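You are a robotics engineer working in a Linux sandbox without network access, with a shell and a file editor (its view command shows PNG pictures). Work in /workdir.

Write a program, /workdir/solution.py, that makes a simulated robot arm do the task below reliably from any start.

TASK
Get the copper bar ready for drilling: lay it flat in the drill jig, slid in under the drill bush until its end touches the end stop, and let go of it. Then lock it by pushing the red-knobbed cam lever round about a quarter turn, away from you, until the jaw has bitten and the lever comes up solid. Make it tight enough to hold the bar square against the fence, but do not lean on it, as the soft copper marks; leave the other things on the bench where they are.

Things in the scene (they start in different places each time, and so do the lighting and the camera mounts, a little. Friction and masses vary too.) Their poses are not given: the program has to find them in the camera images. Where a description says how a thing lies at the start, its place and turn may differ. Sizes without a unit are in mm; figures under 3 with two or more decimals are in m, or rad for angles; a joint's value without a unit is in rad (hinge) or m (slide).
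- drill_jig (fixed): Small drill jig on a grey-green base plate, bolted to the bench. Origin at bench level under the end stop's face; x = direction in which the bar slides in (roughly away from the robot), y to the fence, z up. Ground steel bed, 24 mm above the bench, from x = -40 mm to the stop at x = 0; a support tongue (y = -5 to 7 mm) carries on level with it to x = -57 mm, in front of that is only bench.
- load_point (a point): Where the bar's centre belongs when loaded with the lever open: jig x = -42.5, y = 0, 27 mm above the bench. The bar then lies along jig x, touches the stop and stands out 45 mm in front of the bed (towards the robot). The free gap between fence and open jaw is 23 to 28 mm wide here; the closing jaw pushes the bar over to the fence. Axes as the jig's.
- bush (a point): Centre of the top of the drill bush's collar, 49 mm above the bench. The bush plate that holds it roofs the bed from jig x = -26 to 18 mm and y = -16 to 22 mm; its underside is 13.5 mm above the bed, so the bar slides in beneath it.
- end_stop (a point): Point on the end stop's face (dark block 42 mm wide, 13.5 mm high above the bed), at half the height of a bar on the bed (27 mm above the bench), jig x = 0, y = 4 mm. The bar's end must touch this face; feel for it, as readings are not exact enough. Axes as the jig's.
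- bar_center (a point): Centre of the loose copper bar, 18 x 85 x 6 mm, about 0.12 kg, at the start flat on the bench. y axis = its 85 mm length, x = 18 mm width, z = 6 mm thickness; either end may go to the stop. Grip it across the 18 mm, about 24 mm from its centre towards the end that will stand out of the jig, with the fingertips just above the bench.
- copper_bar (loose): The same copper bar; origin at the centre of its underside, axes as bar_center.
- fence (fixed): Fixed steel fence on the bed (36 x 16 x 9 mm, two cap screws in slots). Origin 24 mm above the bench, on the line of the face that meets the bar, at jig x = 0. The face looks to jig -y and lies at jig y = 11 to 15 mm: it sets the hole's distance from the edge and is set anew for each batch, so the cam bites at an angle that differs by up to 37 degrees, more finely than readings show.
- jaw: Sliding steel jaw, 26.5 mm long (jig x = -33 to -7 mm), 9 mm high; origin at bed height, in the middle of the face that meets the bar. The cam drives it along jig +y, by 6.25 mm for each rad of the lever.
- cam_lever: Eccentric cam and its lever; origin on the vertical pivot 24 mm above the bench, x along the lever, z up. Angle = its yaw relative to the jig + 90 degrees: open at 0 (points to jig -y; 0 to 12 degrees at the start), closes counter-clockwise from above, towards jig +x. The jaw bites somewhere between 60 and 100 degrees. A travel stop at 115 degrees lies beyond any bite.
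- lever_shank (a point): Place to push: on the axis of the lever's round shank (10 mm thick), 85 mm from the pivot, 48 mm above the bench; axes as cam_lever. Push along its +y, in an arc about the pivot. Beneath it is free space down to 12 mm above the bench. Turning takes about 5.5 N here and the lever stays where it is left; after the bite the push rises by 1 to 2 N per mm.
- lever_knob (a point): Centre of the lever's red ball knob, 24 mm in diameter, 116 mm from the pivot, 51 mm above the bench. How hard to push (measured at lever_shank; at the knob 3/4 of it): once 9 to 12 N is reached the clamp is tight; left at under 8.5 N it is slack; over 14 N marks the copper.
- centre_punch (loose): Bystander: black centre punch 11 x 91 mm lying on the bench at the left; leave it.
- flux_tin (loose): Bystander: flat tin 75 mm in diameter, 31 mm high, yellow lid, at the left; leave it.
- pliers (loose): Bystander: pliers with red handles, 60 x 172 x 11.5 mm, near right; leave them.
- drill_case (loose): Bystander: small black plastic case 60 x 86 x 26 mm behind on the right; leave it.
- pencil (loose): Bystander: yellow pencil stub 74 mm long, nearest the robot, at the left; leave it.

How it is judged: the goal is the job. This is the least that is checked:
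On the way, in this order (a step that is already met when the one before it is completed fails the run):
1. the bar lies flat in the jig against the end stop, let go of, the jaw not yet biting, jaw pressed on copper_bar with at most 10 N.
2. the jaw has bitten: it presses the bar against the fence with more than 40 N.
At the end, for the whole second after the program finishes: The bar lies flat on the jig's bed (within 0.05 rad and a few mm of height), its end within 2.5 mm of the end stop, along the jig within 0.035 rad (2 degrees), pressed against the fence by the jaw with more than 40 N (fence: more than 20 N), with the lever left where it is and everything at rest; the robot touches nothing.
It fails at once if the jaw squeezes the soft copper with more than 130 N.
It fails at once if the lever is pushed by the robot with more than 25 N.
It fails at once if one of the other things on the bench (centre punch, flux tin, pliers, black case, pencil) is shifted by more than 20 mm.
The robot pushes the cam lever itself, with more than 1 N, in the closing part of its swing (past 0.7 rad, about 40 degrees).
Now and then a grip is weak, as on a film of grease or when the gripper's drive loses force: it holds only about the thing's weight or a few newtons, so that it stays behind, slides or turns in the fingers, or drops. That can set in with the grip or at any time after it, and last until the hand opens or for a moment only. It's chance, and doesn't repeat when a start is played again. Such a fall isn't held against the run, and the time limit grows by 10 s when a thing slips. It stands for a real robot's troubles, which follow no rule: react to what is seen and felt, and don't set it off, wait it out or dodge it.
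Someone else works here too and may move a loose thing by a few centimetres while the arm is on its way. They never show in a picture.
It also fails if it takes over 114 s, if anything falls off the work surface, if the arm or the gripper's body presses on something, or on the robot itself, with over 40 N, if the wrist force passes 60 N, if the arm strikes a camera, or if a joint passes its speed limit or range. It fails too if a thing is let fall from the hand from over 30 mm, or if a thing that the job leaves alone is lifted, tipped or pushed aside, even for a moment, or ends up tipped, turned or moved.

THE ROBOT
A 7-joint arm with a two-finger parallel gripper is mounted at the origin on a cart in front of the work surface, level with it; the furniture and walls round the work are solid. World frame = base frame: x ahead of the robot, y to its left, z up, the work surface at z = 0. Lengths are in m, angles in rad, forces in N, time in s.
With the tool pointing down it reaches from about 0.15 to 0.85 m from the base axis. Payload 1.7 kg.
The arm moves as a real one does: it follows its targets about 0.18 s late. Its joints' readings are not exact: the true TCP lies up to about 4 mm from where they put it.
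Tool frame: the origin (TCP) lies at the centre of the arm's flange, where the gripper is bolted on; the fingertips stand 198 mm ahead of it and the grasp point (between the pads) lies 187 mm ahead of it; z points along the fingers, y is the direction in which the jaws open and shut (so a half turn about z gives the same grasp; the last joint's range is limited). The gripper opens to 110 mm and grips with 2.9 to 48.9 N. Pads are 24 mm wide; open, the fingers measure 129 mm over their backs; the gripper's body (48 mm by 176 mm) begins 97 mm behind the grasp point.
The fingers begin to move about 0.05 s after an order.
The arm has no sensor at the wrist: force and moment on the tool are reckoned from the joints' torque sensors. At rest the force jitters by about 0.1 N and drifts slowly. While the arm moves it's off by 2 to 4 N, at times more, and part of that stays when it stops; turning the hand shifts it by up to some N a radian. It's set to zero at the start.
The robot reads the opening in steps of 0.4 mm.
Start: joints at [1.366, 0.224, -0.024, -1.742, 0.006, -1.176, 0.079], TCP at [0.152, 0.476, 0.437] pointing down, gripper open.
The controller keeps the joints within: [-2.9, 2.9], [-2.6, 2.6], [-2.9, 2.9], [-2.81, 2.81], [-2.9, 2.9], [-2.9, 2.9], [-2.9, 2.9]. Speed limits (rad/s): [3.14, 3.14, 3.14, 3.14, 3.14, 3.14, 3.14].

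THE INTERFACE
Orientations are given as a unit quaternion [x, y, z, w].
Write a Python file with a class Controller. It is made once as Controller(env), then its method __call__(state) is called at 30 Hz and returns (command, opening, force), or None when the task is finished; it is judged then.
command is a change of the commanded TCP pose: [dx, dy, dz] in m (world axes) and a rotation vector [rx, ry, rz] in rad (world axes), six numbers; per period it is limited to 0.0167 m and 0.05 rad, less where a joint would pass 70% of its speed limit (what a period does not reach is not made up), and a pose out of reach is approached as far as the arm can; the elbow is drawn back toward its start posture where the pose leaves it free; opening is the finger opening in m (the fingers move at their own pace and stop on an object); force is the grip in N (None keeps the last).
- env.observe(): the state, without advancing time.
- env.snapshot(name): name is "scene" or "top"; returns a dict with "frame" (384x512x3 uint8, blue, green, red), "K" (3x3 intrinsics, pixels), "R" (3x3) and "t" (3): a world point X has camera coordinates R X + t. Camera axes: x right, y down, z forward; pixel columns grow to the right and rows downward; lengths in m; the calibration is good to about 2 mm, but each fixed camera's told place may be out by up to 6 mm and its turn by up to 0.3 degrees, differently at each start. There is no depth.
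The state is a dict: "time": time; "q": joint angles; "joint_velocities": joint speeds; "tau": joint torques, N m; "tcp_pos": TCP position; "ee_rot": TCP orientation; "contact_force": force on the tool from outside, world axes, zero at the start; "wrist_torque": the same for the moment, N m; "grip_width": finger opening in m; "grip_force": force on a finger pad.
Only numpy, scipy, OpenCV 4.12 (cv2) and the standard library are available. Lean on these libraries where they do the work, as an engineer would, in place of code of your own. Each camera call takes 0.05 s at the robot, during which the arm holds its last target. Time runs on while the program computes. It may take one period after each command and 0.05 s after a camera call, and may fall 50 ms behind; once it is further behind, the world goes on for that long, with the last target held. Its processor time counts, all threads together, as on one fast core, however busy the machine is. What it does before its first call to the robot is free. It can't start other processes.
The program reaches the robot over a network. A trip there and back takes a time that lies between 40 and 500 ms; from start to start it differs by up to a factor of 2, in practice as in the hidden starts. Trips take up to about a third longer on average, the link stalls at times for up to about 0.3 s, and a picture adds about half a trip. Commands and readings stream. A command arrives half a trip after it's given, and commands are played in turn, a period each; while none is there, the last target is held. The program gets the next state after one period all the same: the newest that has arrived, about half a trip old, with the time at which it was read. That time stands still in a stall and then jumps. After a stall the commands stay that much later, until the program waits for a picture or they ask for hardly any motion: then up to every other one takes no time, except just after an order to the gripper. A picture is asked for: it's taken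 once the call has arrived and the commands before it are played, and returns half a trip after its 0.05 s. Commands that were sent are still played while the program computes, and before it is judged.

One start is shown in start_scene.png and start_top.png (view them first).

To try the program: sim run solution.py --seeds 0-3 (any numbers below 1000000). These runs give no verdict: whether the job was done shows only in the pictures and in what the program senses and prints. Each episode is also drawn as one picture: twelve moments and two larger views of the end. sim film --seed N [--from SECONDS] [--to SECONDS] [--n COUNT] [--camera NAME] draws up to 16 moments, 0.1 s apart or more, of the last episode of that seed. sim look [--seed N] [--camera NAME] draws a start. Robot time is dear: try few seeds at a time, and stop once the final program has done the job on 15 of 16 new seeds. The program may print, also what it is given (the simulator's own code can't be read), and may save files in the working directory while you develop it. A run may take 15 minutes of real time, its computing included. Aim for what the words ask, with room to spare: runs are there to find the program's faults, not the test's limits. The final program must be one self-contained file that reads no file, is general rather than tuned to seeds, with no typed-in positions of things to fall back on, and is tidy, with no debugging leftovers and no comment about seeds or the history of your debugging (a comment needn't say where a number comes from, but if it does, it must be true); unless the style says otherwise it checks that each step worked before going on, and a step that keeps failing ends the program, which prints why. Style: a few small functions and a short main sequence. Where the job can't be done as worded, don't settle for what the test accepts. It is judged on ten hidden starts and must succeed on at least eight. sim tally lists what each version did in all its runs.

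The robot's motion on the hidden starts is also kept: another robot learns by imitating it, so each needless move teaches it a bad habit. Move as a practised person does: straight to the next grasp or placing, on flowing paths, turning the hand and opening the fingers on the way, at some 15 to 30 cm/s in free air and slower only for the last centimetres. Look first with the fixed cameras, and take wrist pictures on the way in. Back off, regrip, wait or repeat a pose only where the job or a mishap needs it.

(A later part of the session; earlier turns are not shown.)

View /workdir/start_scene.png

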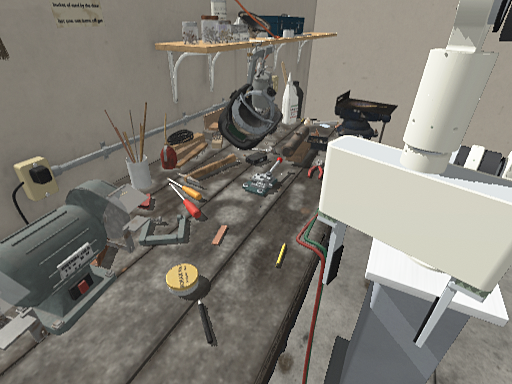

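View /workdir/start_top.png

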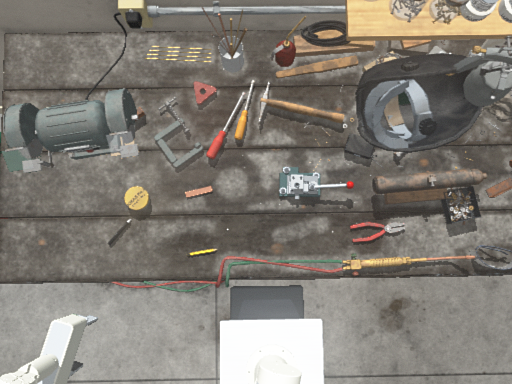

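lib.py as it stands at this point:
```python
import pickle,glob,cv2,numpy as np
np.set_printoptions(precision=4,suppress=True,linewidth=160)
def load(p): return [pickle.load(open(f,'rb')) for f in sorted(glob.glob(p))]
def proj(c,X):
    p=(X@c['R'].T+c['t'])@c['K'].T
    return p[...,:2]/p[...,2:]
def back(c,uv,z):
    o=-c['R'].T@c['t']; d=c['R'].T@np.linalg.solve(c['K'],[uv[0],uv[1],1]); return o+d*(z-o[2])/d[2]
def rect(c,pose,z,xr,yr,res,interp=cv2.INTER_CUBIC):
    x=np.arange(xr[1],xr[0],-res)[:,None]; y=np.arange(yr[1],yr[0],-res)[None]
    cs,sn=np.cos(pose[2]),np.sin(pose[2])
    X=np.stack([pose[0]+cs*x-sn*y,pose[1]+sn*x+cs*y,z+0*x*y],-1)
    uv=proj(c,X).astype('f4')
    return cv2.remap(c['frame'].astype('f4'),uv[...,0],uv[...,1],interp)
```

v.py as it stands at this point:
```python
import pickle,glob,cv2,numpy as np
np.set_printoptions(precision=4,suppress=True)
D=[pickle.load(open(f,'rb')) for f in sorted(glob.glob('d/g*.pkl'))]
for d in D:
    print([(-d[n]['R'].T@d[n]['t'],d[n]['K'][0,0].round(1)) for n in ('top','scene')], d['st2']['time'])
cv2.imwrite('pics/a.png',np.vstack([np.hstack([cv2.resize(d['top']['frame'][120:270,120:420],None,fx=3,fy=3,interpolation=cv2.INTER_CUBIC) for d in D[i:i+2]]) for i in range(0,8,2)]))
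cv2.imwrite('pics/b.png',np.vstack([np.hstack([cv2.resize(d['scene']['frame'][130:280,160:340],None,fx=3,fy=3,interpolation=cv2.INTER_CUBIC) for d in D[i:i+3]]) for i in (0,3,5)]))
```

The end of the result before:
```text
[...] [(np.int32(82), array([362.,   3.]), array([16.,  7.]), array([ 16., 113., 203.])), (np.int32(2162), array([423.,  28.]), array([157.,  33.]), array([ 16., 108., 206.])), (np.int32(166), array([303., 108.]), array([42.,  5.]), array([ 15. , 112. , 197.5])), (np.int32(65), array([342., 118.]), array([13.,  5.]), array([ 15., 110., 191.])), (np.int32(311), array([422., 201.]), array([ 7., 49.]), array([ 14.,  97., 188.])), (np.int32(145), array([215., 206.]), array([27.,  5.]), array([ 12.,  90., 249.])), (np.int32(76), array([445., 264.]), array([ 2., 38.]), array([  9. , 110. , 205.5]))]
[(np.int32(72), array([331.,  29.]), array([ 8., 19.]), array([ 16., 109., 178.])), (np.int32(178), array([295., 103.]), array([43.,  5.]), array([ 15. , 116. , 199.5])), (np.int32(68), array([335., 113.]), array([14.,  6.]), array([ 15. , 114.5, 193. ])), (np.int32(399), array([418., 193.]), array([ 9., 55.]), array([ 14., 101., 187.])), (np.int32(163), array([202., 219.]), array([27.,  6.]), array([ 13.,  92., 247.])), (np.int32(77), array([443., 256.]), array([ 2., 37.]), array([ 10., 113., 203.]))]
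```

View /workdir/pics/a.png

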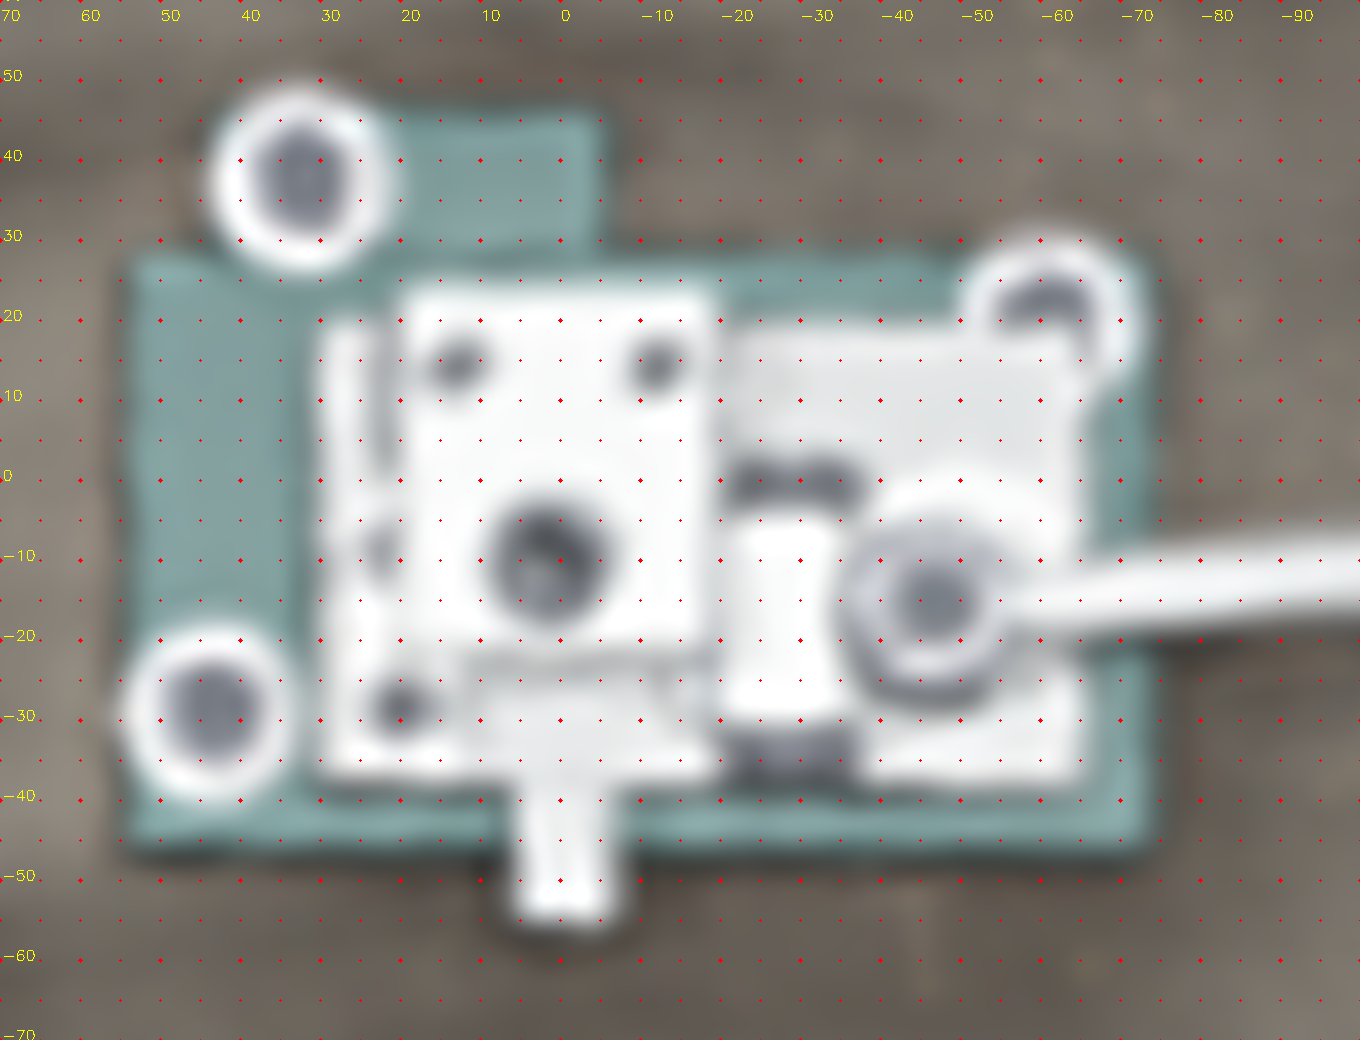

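```bash
cd /workdir; cat > vis.py <<'E'
import cv2
import numpy as np
from scipy.optimize import least_squares
from scipy.spatial.transform import Rotation
MM=1e-3
def rot_z(a):
    return Rotation.from_rotvec([0, 0, a]).as_matrix()
def place(pose, points):
    return np.asarray(points, float) @ rot_z(pose[2]).T + [pose[0], pose[1], 0]
def project(cam, points):
    p = (points @ cam["R"].T + cam["t"]) @ cam["K"].T
    return p[..., :2] / p[..., 2:]
def on_plane(cam, pixels, z):
    eye = -cam["R"].T @ cam["t"]
    rays = np.insert(np.asarray(pixels, float), 2, 1, axis=-1) @ np.linalg.inv(cam["K"]).T @ cam["R"]
    return eye + rays * (z - eye[2]) / rays[..., 2:]
def blobs(mask, least):
    n, labels, stats, _ = cv2.connectedComponentsWithStats(mask.astype(np.uint8))
    return [np.argwhere(labels == i)[:, ::-1] for i in range(1, n) if stats[i, 4] >= least]
STEEL, GREEN, DARK, BENCH = (235,0),(145,35),(125,0),(115,-10)
# (shape, sizes, height, colour)
JIG = [("box",(-46,28,-72,55),10,GREEN),("box",(28,46,-4,43),10,GREEN),
 ("disc",(-29,44.3,11),12,STEEL),("disc",(37.5,33,11),12,STEEL),("disc",(20.5,-59.5,11),12,STEEL),
 ("disc",(-29.5,44.5,7),18,DARK),("disc",(37,33.2,7),18,DARK),("disc",(20,-59.3,7),18,DARK),
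 ("box",(-40,18,-62,32),24,STEEL),("box",(-57,-40,-5,7),24,STEEL),
 ("box",(-40,-33,-35,-18),33,DARK),("box",(-7,0,-35,-18),33,DARK),("disc",(-31.5,22,3.5),35,DARK),
 ("box",(-26,18,-16,22),45,STEEL),("disc",(9.3,15.5,3),46,DARK),("disc",(9.3,-9.5,3),46,DARK),
 ("disc",(-15,4,8),49,DARK),("disc",(-20,-44.5,7),48,DARK)]
def jig_picture(cam,pose,corner,size,parts=None):
    s=6
    img=np.zeros((size*s,size*s,2),np.float32); img[:]=BENCH
    for shape,d,z,col in parts or JIG:
        if shape=="box": xy=np.array([(d[0],d[2]),(d[1],d[2]),(d[1],d[3]),(d[0],d[3])],float)
        else:
            a=np.linspace(0,2*np.pi,16,endpoint=False); xy=np.c_[np.cos(a),np.sin(a)]*d[2]+d[:2]
        uv=(project(cam,place(pose,np.insert(xy,2,z,axis=1)*MM))-corner+.5)*s-.5
        cv2.fillConvexPoly(img,np.int32(np.round(uv*16)),col,shift=4)
    return cv2.resize(img,(size,size),interpolation=cv2.INTER_AREA)
def feats(frame):
    f=frame.astype(np.float32)
    return np.dstack([f.mean(2),(f[...,0]+f[...,1])/2-f[...,2]])
def find_knob(cam):
    f=cam["frame"].astype(float)
    red=(f[...,2]>110)&(f[...,2]>3.2*f[...,:2].max(2))
    best=[]
    for b in blobs(red,15):
        p=on_plane(cam,b,.051); s=np.sqrt(np.linalg.eigvalsh(np.cov(p[:,:2].T)))*4
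        if .017<s[0] and s[1]<.03: best.append((f[b[:,1],b[:,0],2].mean(),p.mean(0)))
    return max(best,key=lambda b:b[0])[1]
def find_jig(cam):
    knob=find_knob(cam); F=feats(cam["frame"])
    size=64
    best=None
    guess=knob+[.02,.16,0]
    c0=np.int32(project(cam,guess))-size//2
    area=F[c0[1]-30:c0[1]+size+30,c0[0]-30:c0[0]+size+30]*np.float32([1,3])
    for yaw in np.radians(np.arange(-30,31,4)):
        T=jig_picture(cam,[guess[0],guess[1],yaw],c0,size)*np.float32([1,3])
        _,sc,_,loc=cv2.minMaxLoc(cv2.matchTemplate(area,T,cv2.TM_CCOEFF_NORMED))
        if best is None or sc>best[0]: best=(sc,yaw,np.array(loc)-30)
    pose=np.r_[on_plane(cam,project(cam,guess*[1,1,0]+[0,0,.024])+best[2],.024)[:2],best[1]]
    c0=c0+best[2]
    seen=cv2.GaussianBlur(F,(0,0),.7)[c0[1]:c0[1]+size,c0[0]:c0[0]+size]
    m=cv2.dilate(np.uint8(jig_picture(cam,pose,c0,size)[...,0]>120),np.ones((3,3)))>0
    def res(p):
        T=cv2.GaussianBlur(jig_picture(cam,p,c0,size),(0,0),.7)[m]
        A=np.c_[T,np.ones(len(T))]
        return ((A@np.linalg.lstsq(A,seen[m],rcond=None)[0]-seen[m])*[1,2]).ravel()
    for _ in range(5):
        J=np.stack([(res(pose+e)-res(pose-e))/2/e.sum() for e in np.diag([7e-4,7e-4,.015])],1)
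        pose=pose-np.linalg.lstsq(J,res(pose),rcond=None)[0]
    return pose,knob,best[0]
def find_bar(cam):
    h=cv2.cvtColor(cam["frame"],cv2.COLOR_BGR2HSV)
    out=[]
    for b in blobs(cv2.inRange(h,(5,50,170),(18,170,255)),60):
        p=on_plane(cam,b,.005)[:,:2]; w,v=np.linalg.eigh(np.cov(p.T)); s=np.sqrt(12*w)
        if abs(s[0]-.019)<.006 and abs(s[1]-.085)<.01 and p[:,0].mean()<.75: out.append(np.r_[p.mean(0),np.arctan2(v[1,1],v[0,1]),s])
    return out
E
cat > t1.py <<'E'
from lib import *; from vis import *; import time
D=load('d/g*.pkl'); P=np.load('d/P.npy')
for d,p in zip(D,P):
    t=time.process_time(); j,k,sc=find_jig(d['top']); t=time.process_time()-t
    kl=rot_z(-j[2])@(k-[j[0],j[1],0]); v=kl[:2]-[-.02,-.0445]
    print(j,(j-p)*[1e3,1e3,57.3],round(sc,2),round(t,2),np.hypot(*v).round(4),np.degrees(np.arctan2(v[0],-v[1])).round(1),find_bar(d['top']),find_bar(d['scene']))
E
python t1.py
```

```text
[ 0.6347 -0.0345  0.2244] [ 2.5559 -1.8629 -2.1621] 0.79 0.13 0.1152 4.2 [array([0.5981, 0.222 , 1.936 , 0.0184, 0.0843])] [array([0.6025, 0.2196, 1.9487, 0.0181, 0.0875])]
[0.5947 0.0148 0.049 ] [ 2.1462 -1.7878 -2.0326] 0.82 0.13 0.1154 4.4 [array([0.4716, 0.2954, 3.0517, 0.0201, 0.0847])] [array([0.4743, 0.301 , 3.0438, 0.0197, 0.0856])]
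[ 0.6462 -0.0475 -0.2051] [ 1.5842 -2.385  -2.2865] 0.74 0.12 0.1158 4.8 [array([0.4812, 0.3727, 2.2471, 0.0193, 0.0859])] [array([0.4696, 0.38  , 2.2468, 0.0171, 0.0864])]
[ 0.6123 -0.0913 -0.2445] [ 1.255  -2.7214 -2.835 ] 0.8 0.12 0.1156 9.5 [array([ 0.49  ,  0.3216, -3.0407,  0.0199,  0.0875])] [array([ 0.4811,  0.3184, -3.0341,  0.0197,  0.0847])]
[ 0.5328 -0.0201 -0.1102] [ 1.8656 -2.1246 -2.1635] 0.81 0.12 0.1153 4.9 [array([ 0.5123,  0.2968, -2.9844,  0.02  ,  0.0835])] [array([ 0.5182,  0.2958, -2.9707,  0.0234,  0.079 ])]
[ 0.5261 -0.0261 -0.217 ] [ 1.5097 -2.1835 -2.1143] 0.82 0.13 0.1152 5.1 [array([ 0.4846,  0.3122, -2.6075,  0.0197,  0.0839])] [array([ 0.4886,  0.3094, -2.6294,  0.0211,  0.0848])]
[ 0.4766  0.0435 -0.057 ] [ 2.1203 -1.7952 -0.8089] 0.81 0.13 0.1156 -0.4 [array([0.5021, 0.1777, 1.5599, 0.0172, 0.086 ])] [array([0.508 , 0.1771, 1.5826, 0.0192, 0.089 ])]
[ 0.646  -0.0621 -0.1367] [ 1.8103 -2.3563 -2.2939] 0.79 0.12 0.1159 2.9 [array([ 0.4664,  0.2007, -2.3584,  0.0192,  0.0848])] [array([ 0.4593,  0.2043, -2.3619,  0.0215,  0.0853])]
```

```bash
cd /workdir; cat vis.py > e1.py; cat >> e1.py <<'E'
import pickle,os
def down(yaw): return Rotation.from_rotvec([0,0,yaw])*Rotation.from_rotvec([np.pi,0,0])
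class Controller:
    def __init__(s,env):
        s.env=env; s.g=s.main(); s.log=[]; s.pics=[]; s.tag=''; s.open=.11; s.force=40; s.R=None
    def __call__(s,st):
        s.st=st
        if s.R is None:
            s.R=Rotation.from_quat(st['ee_rot']); s.p=st['tcp_pos']+s.R.apply([0,0,.198]); s.tcp=st['tcp_pos'].copy(); s.Rc=s.R
        try: next(s.g)
        except StopIteration:
            pickle.dump(dict(log=s.log,pics=s.pics,jig=s.jig,bar=s.bar),open('d/e1_%d.pkl'%(s.jig[0]*1e4),'wb')); print(s.jig); return None
        tcp=s.p-s.R.apply([0,0,.198]); c=np.r_[tcp-s.tcp,(s.R*s.Rc.inv()).as_rotvec()]; s.tcp=tcp; s.Rc=s.R
        s.log.append(dict(st,cmd=s.p.copy(),tag=s.tag))
        return c,s.open,s.force
    def go(s,p,yaw,T,lin=False):
        p0=s.p.copy(); R0=s.R; d=(down(yaw)*R0.inv()).as_rotvec(); n=int(T*30)
        for i in range(1,n+1):
            u=i/n; u=u if lin else u**3*(10-15*u+6*u*u)
            s.p=p0+u*(np.array(p)-p0); s.R=Rotation.from_rotvec(u*d)*R0; yield
    def wait(s,T):
        for i in range(int(T*30)): yield
    def snap(s,tag):
        s.pics.append(dict(tag=tag,top=s.env.snapshot('top'),scene=s.env.snapshot('scene'),st=s.env.observe(),cmd=s.p.copy())); return s.pics[-1]
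    def main(s):
        d=s.snap('start'); s.jig=jig=find_jig(d['top'])[0]; s.bar=bar=find_bar(d['top'])[0]
        yaw=(bar[2]+np.radians(54))%np.pi-np.radians(54); g=place([*bar[:2],yaw],[-.024,0,0])
        s.open=.05; s.tag='app'
        yield from s.go(g+[0,0,.07],yaw,2.5); yield from s.wait(.5); s.snap('above')
        s.tag='desc'; yield from s.go(g+[0,0,.008],yaw,1); yield from s.wait(.5)
        s.tag='touch'; f0=s.st['contact_force'][2]
        while s.st['contact_force'][2]-f0<5 and s.p[2]>-.008: s.p=s.p-[0,0,.004/30]; yield
        s.tag='hold'; yield from s.wait(1)
        zb=s.st['tcp_pos'][2]-.198; print('zb',zb,s.p[2])
        s.tag='up'; yield from s.go(g+[0,0,zb+.0015],yaw,.4); yield from s.wait(.4)
        s.tag='close'; s.open=0; yield from s.wait(1); s.snap('grasp')
        s.tag='lift'; yield from s.go(g+[0,0,.06],yaw,.8); yield from s.wait(.5); s.snap('lift')
        for q in ([-.17,.12,.04],[-.20,0,.03],[-.14,0,.03]):
            s.tag='carry'; yield from s.go(place(jig,q),jig[2],1.5); yield from s.wait(.7); s.snap(str(q))
E
sim run e1.py --seeds 1-2; ls d pics
```

```text
seed 1: ran (22.47 s, 0.13 s of it while the program computed)
  peaks (forces smoothed over 0.04 s; joint_speed as a share of its limit): {'wrist_N': 18.39, 'joint_speed': 0.41}
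  printed:
    zb 0.0006857174153798995 -0.001333333333333336
    [ 0.63471467 -0.03447435  0.22435584]
seed 2: ran (22.3 s, 0.12 s of it while the program computed)
  peaks (forces smoothed over 0.04 s; joint_speed as a share of its limit): {'wrist_N': 12.51, 'joint_speed': 0.43}; upsets: ['copper_bar was moved 19 mm at 2.2 s']
  printed:
    zb 0.0007348904043439353 -0.001333333333333336
    [ 0.64621703 -0.04752617 -0.20512914]
seed 1 drawn, picture: /workdir/pics/film_10_1.png
seed 2 drawn, picture: /workdir/pics/film_10_2.png
2 run
d:
P.npy
e1_6347.pkl
e1_6462.pkl
g00.pkl
g01.pkl
g02.pkl
g03.pkl
g04.pkl
g05.pkl
g06.pkl
g07.pkl

pics:
a.png
b.png
film_10_1.png
film_10_2.png
look_1.png
```

```bash
cd /workdir; cat > pl.py <<'E'
from lib import *
def plot(series,name,W=1600,H=220):
    out=[]
    for title,t,ys,tags in series:
        im=np.full((H,W,3),255,'u1'); ys=np.array(ys).reshape(len(t),-1); lo,hi=np.nanmin(ys),np.nanmax(ys); hi+=1e-9
        X=lambda a:(50+(a-t[0])/(t[-1]-t[0])*(W-60)); Y=lambda v:H-10-(v-lo)/(hi-lo)*(H-30)
        st=10**np.floor(np.log10(hi-lo)); st=st/2 if (hi-lo)/st<5 else st
        for v in np.arange(np.ceil(lo/st)*st,hi,st):
            cv2.line(im,(50,int(Y(v))),(W,int(Y(v))),(225,)*3); cv2.putText(im,'%.3g'%v,(0,int(Y(v))),0,.4,(0,0,0))
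        for a in np.arange(np.ceil(t[0]),t[-1]): cv2.line(im,(int(X(a)),0),(int(X(a)),H),(235,)*3); cv2.putText(im,'%d'%a,(int(X(a)),H-1),0,.35,(0,0,0))
        for i in range(1,len(t)):
            if tags is not None and tags[i]!=tags[i-1]: cv2.line(im,(int(X(t[i])),0),(int(X(t[i])),H),(150,)*3); cv2.putText(im,tags[i],(int(X(t[i])),25+12*(i%3)),0,.4,(0,0,0))
        for k in range(ys.shape[1]): cv2.polylines(im,[np.int32(np.c_[X(t),Y(ys[:,k])])],0,[(0,0,220),(0,160,0),(220,0,0),(0,0,0),(200,0,200),(0,180,180),(180,180,0)][k],1,cv2.LINE_AA)
        cv2.putText(im,title,(60,12),0,.45,(0,0,0)); out.append(im)
    cv2.imwrite(name,np.vstack(out))
E
cat > t2.py <<'E'
from pl import *
from scipy.spatial.transform import Rotation as Ro
E=load('d/e1_*.pkl'); S=[]
for e in E:
    L=e['log']; t=np.array([l['time'] for l in L]); tg=[l['tag'] for l in L]
    tip=np.array([l['tcp_pos']+Ro.from_quat(l['ee_rot']).apply([0,0,.198]) for l in L])
    S+=[('F',t,[l['contact_force'] for l in L],tg),('M',t,[l['wrist_torque'] for l in L],tg),('err',t,np.clip(1e3*(tip-[l['cmd'] for l in L]),-3,3),tg),('grip',t,[(l['grip_force'],min(l['grip_width']*1e3,55)) for l in L],tg)]
plot(S,'pics/a.png')
rows=[]
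for e in E:
    rows.append(np.hstack([cv2.resize(p['top']['frame'][130:280,150:330],None,fx=1.7,fy=1.7,interpolation=2) for p in e['pics'][1:]]))
    rows.append(np.hstack([cv2.resize(p['scene']['frame'][130:280,160:340],None,fx=1.7,fy=1.7,interpolation=2) for p in e['pics'][1:]]))
cv2.imwrite('pics/b.png',np.vstack(rows))
E
python t2.py
```

View /workdir/pics/a.png

View /workdir/pics/b.png

View /workdir/pics/film_10_1.png

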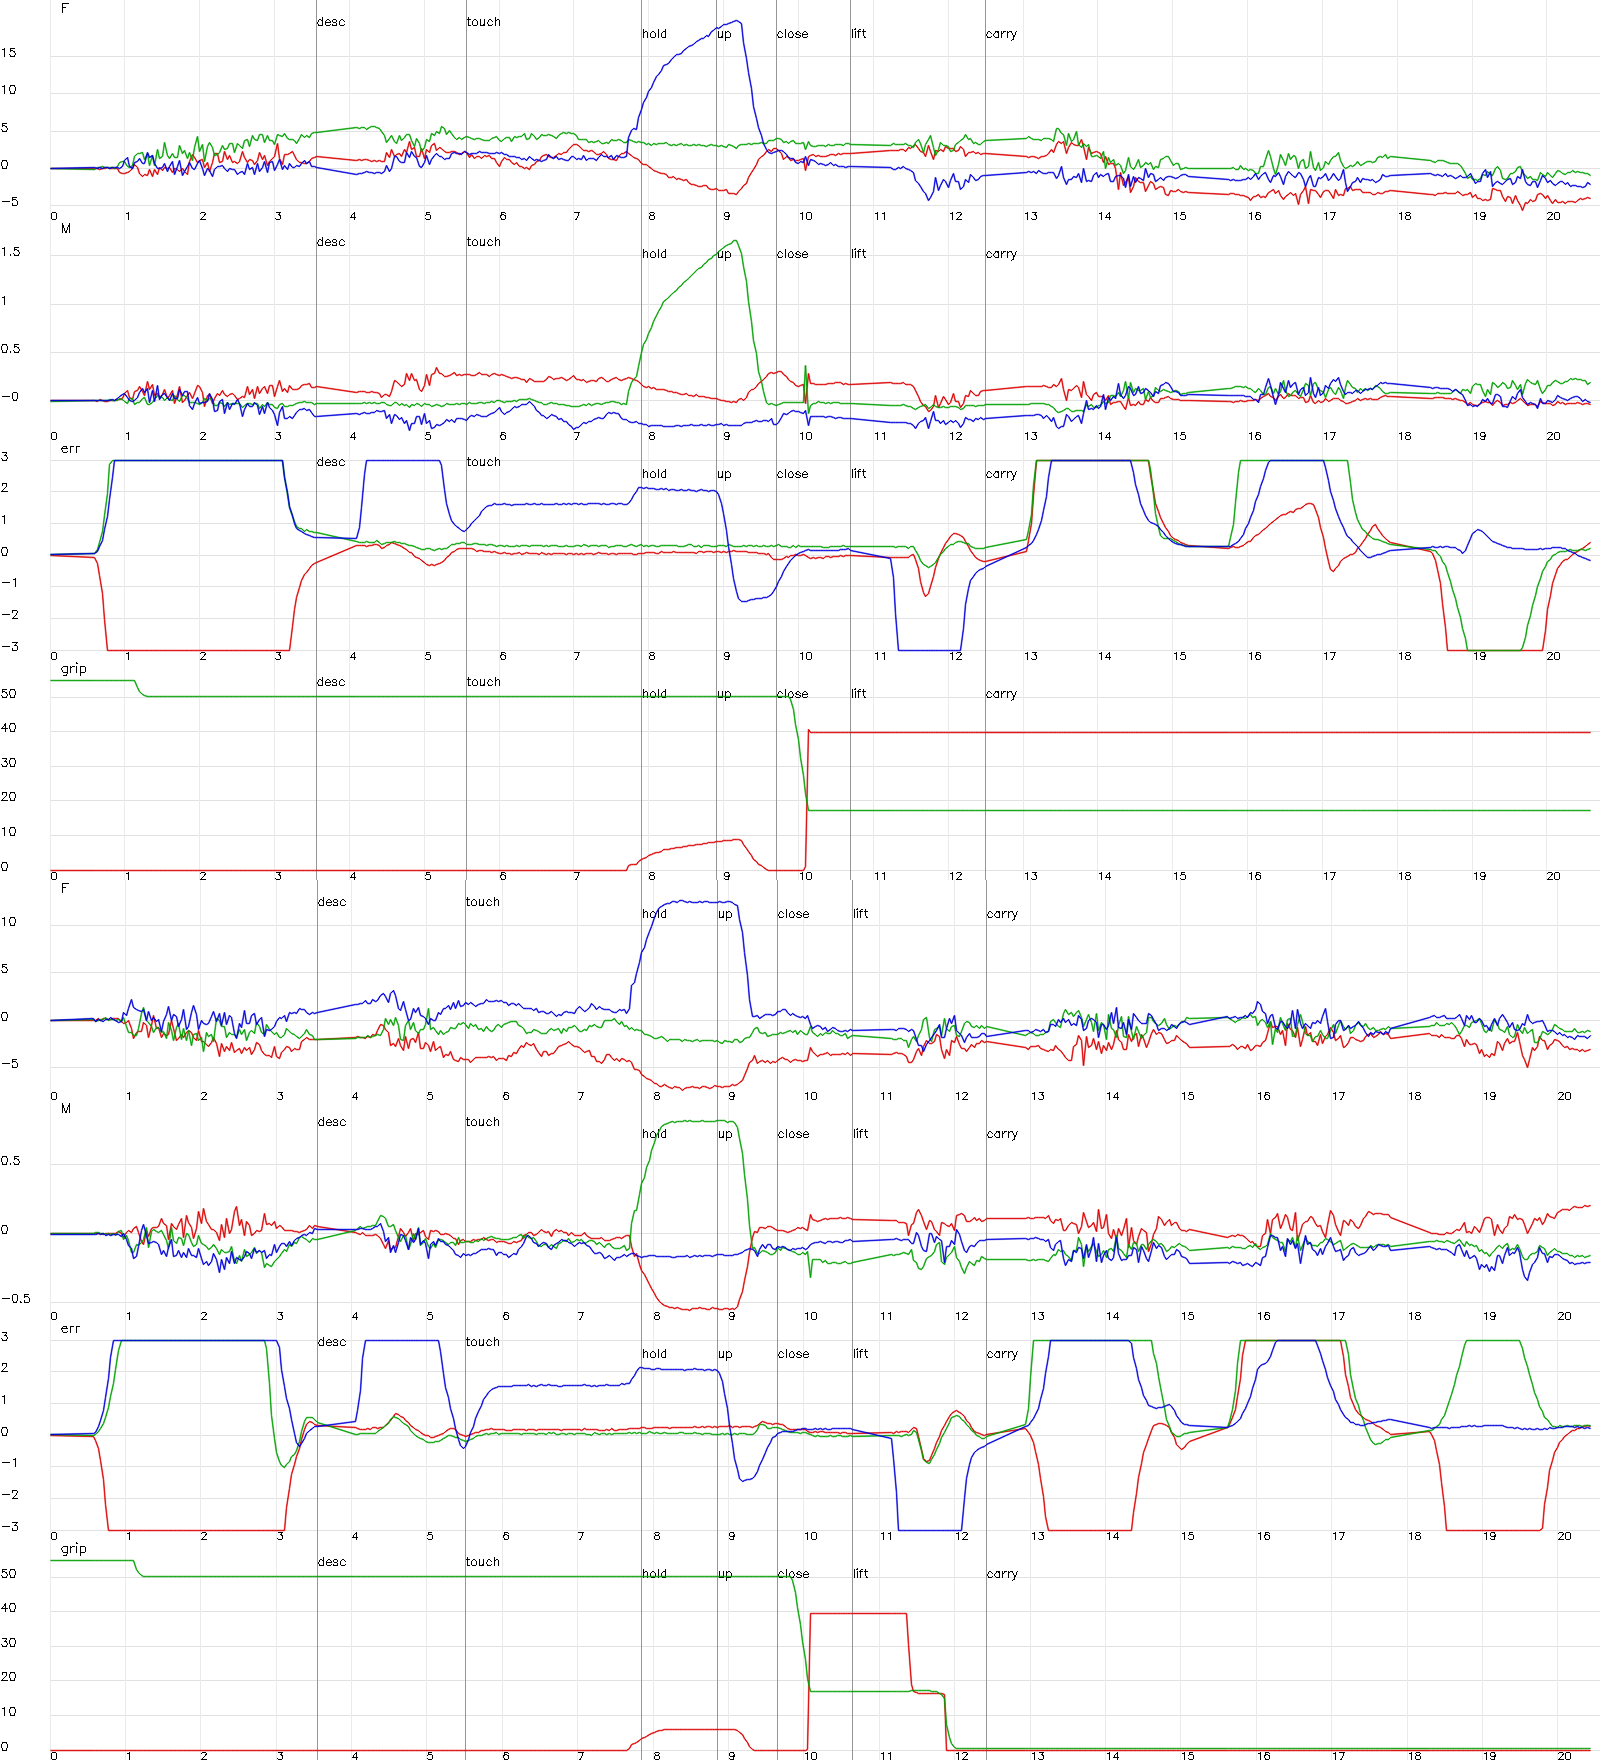

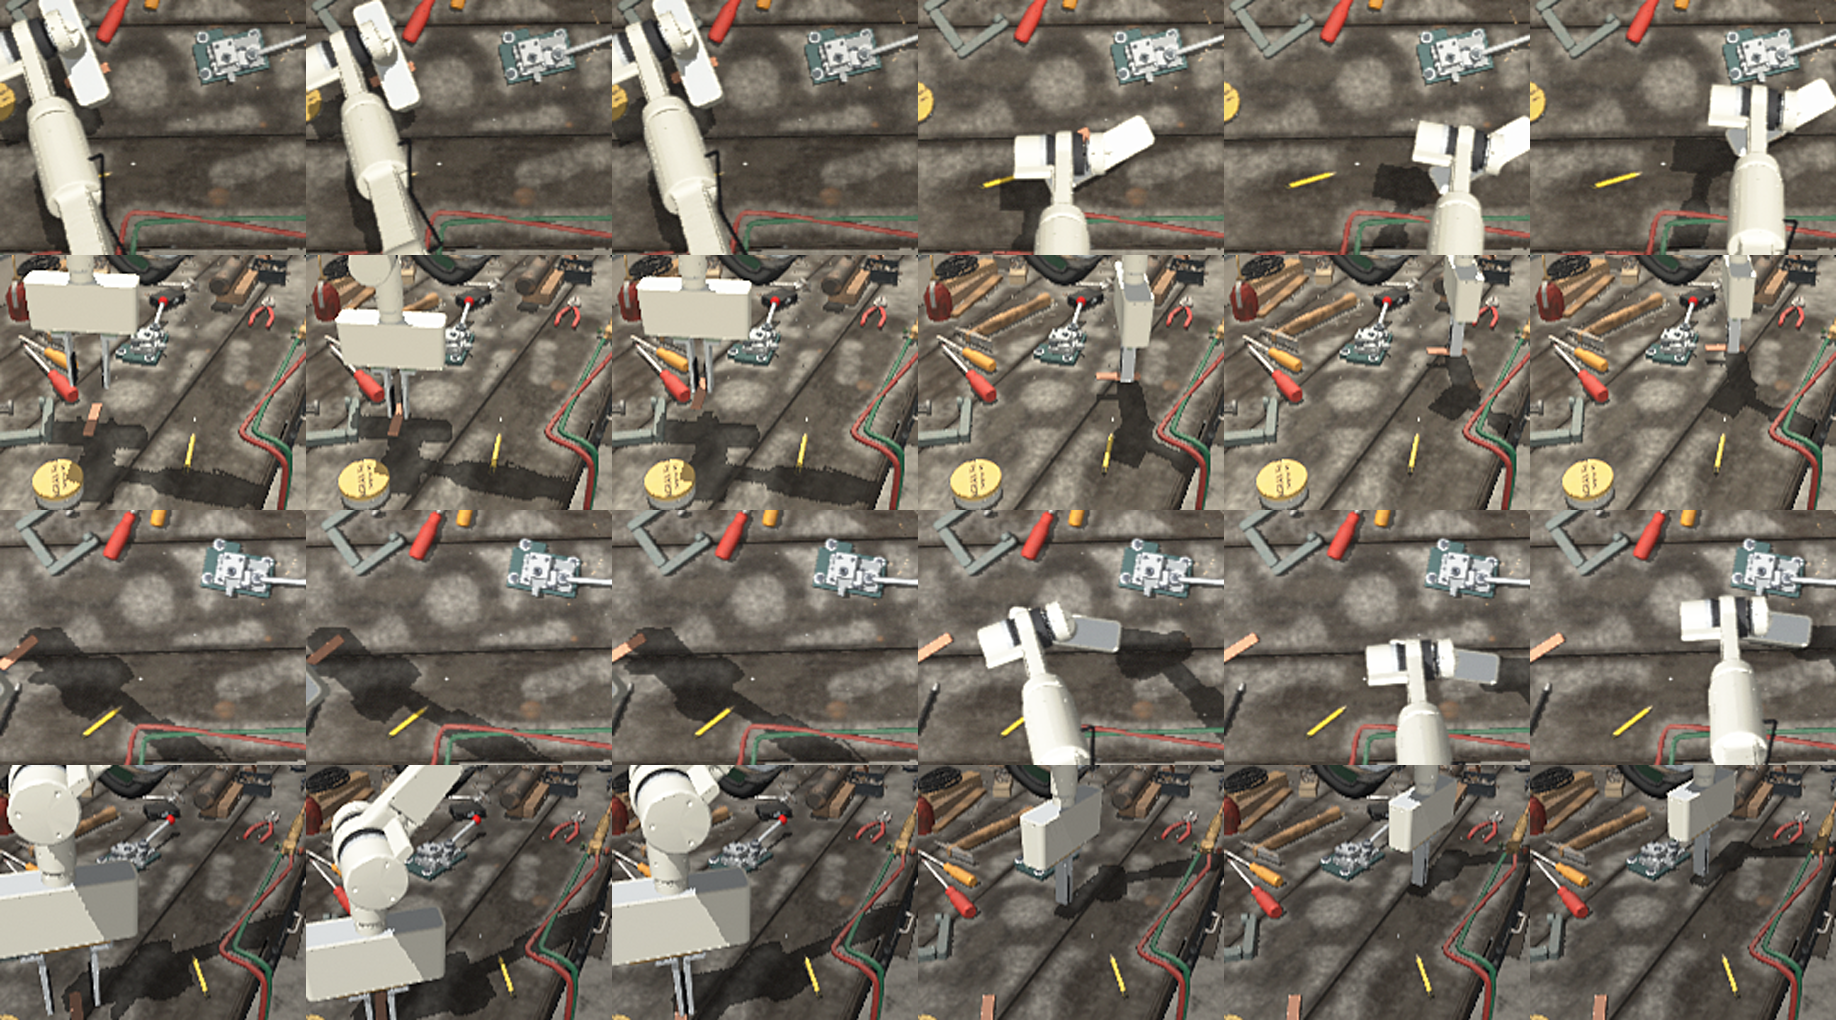

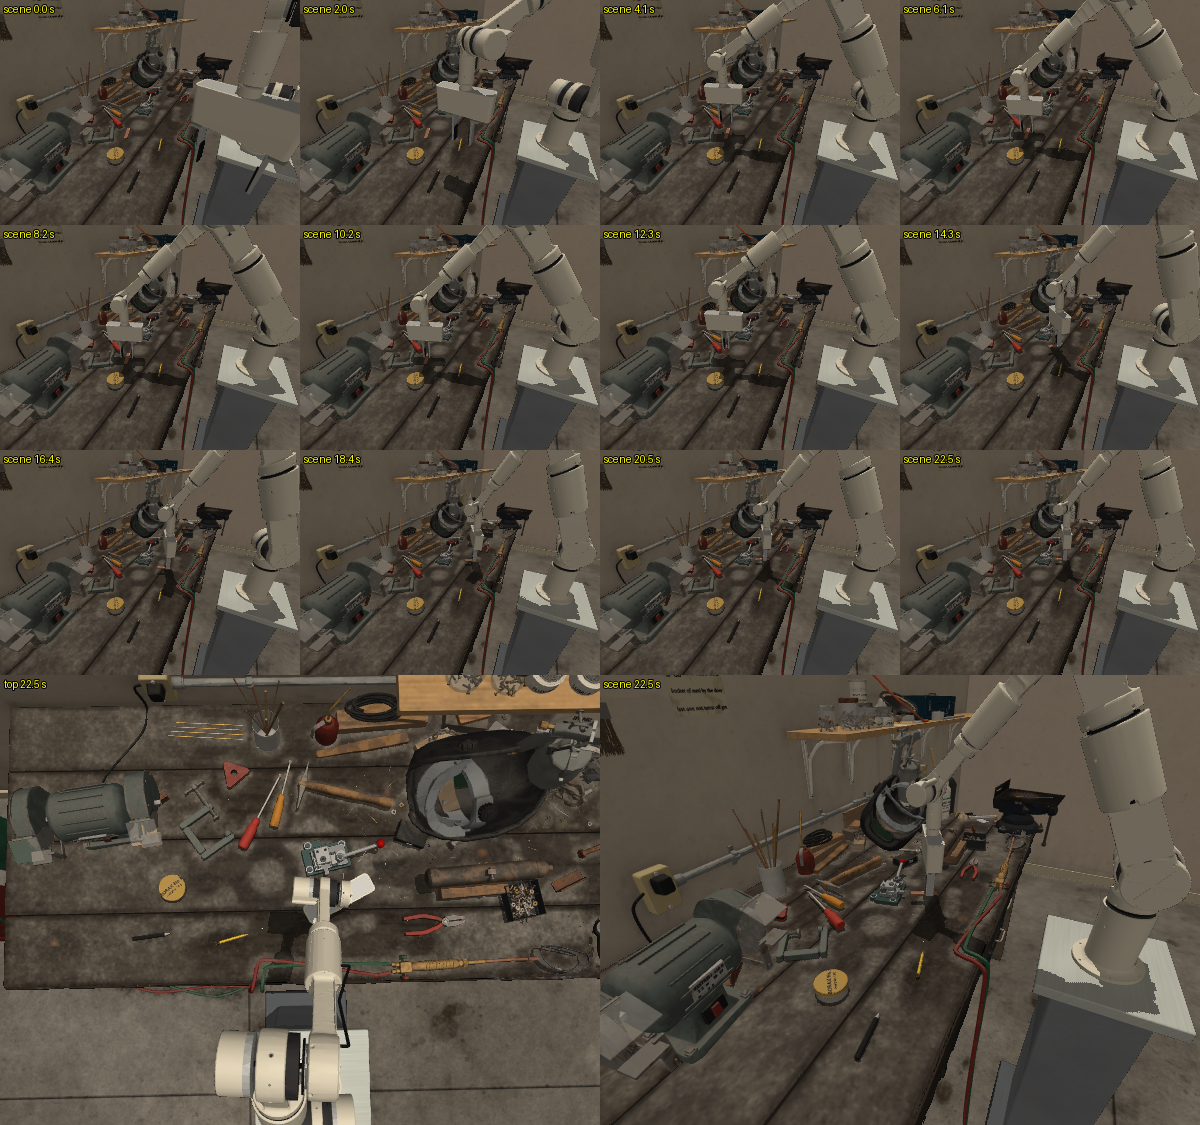

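```bash
cd /workdir; cat > t3.py <<'E'
from pl import *
from scipy.spatial.transform import Rotation as Ro
import itertools
E=load('d/e1_*.pkl'); rows=[]
def crop(p,cam,off,hw,hh,k):
    st=p['st']; R=Ro.from_quat(st['ee_rot']); W=lambda q: st['tcp_pos']+R.apply(q)
    c=p[cam]; u=proj(c,W(off)).astype(int); o=u-[hw,hh]
    im=cv2.resize(c['frame'][o[1]:o[1]+2*hh,o[0]:o[0]+2*hw],None,fx=k,fy=k,interpolation=0)
    for z in (.02,.09):
        q=(proj(c,W([[.024,.088,z],[-.024,.088,z],[-.024,-.088,z],[.024,-.088,z]]))-o+.5)*k
        cv2.polylines(im,[np.int32(q)],1,(0,0,255) if z<.05 else (255,0,0))
    q=(proj(c,W([[.0665,.009,.194],[-.0185,.009,.194],[-.0185,-.009,.194],[.0665,-.009,.194]]))-o+.5)*k
    cv2.polylines(im,[np.int32(q)],1,(0,255,0))
    return im
for e in E:
    rows.append(np.hstack([crop(p,'top',[0,0,.05],50,32,6) for p in e['pics'][4:]]))
    rows.append(np.hstack([crop(p,'scene',[0.03,0,.12],50,42,6) for p in e['pics'][4:]]))
cv2.imwrite('pics/b.png',np.vstack(rows))
E
python t3.py
```

View /workdir/pics/b.png

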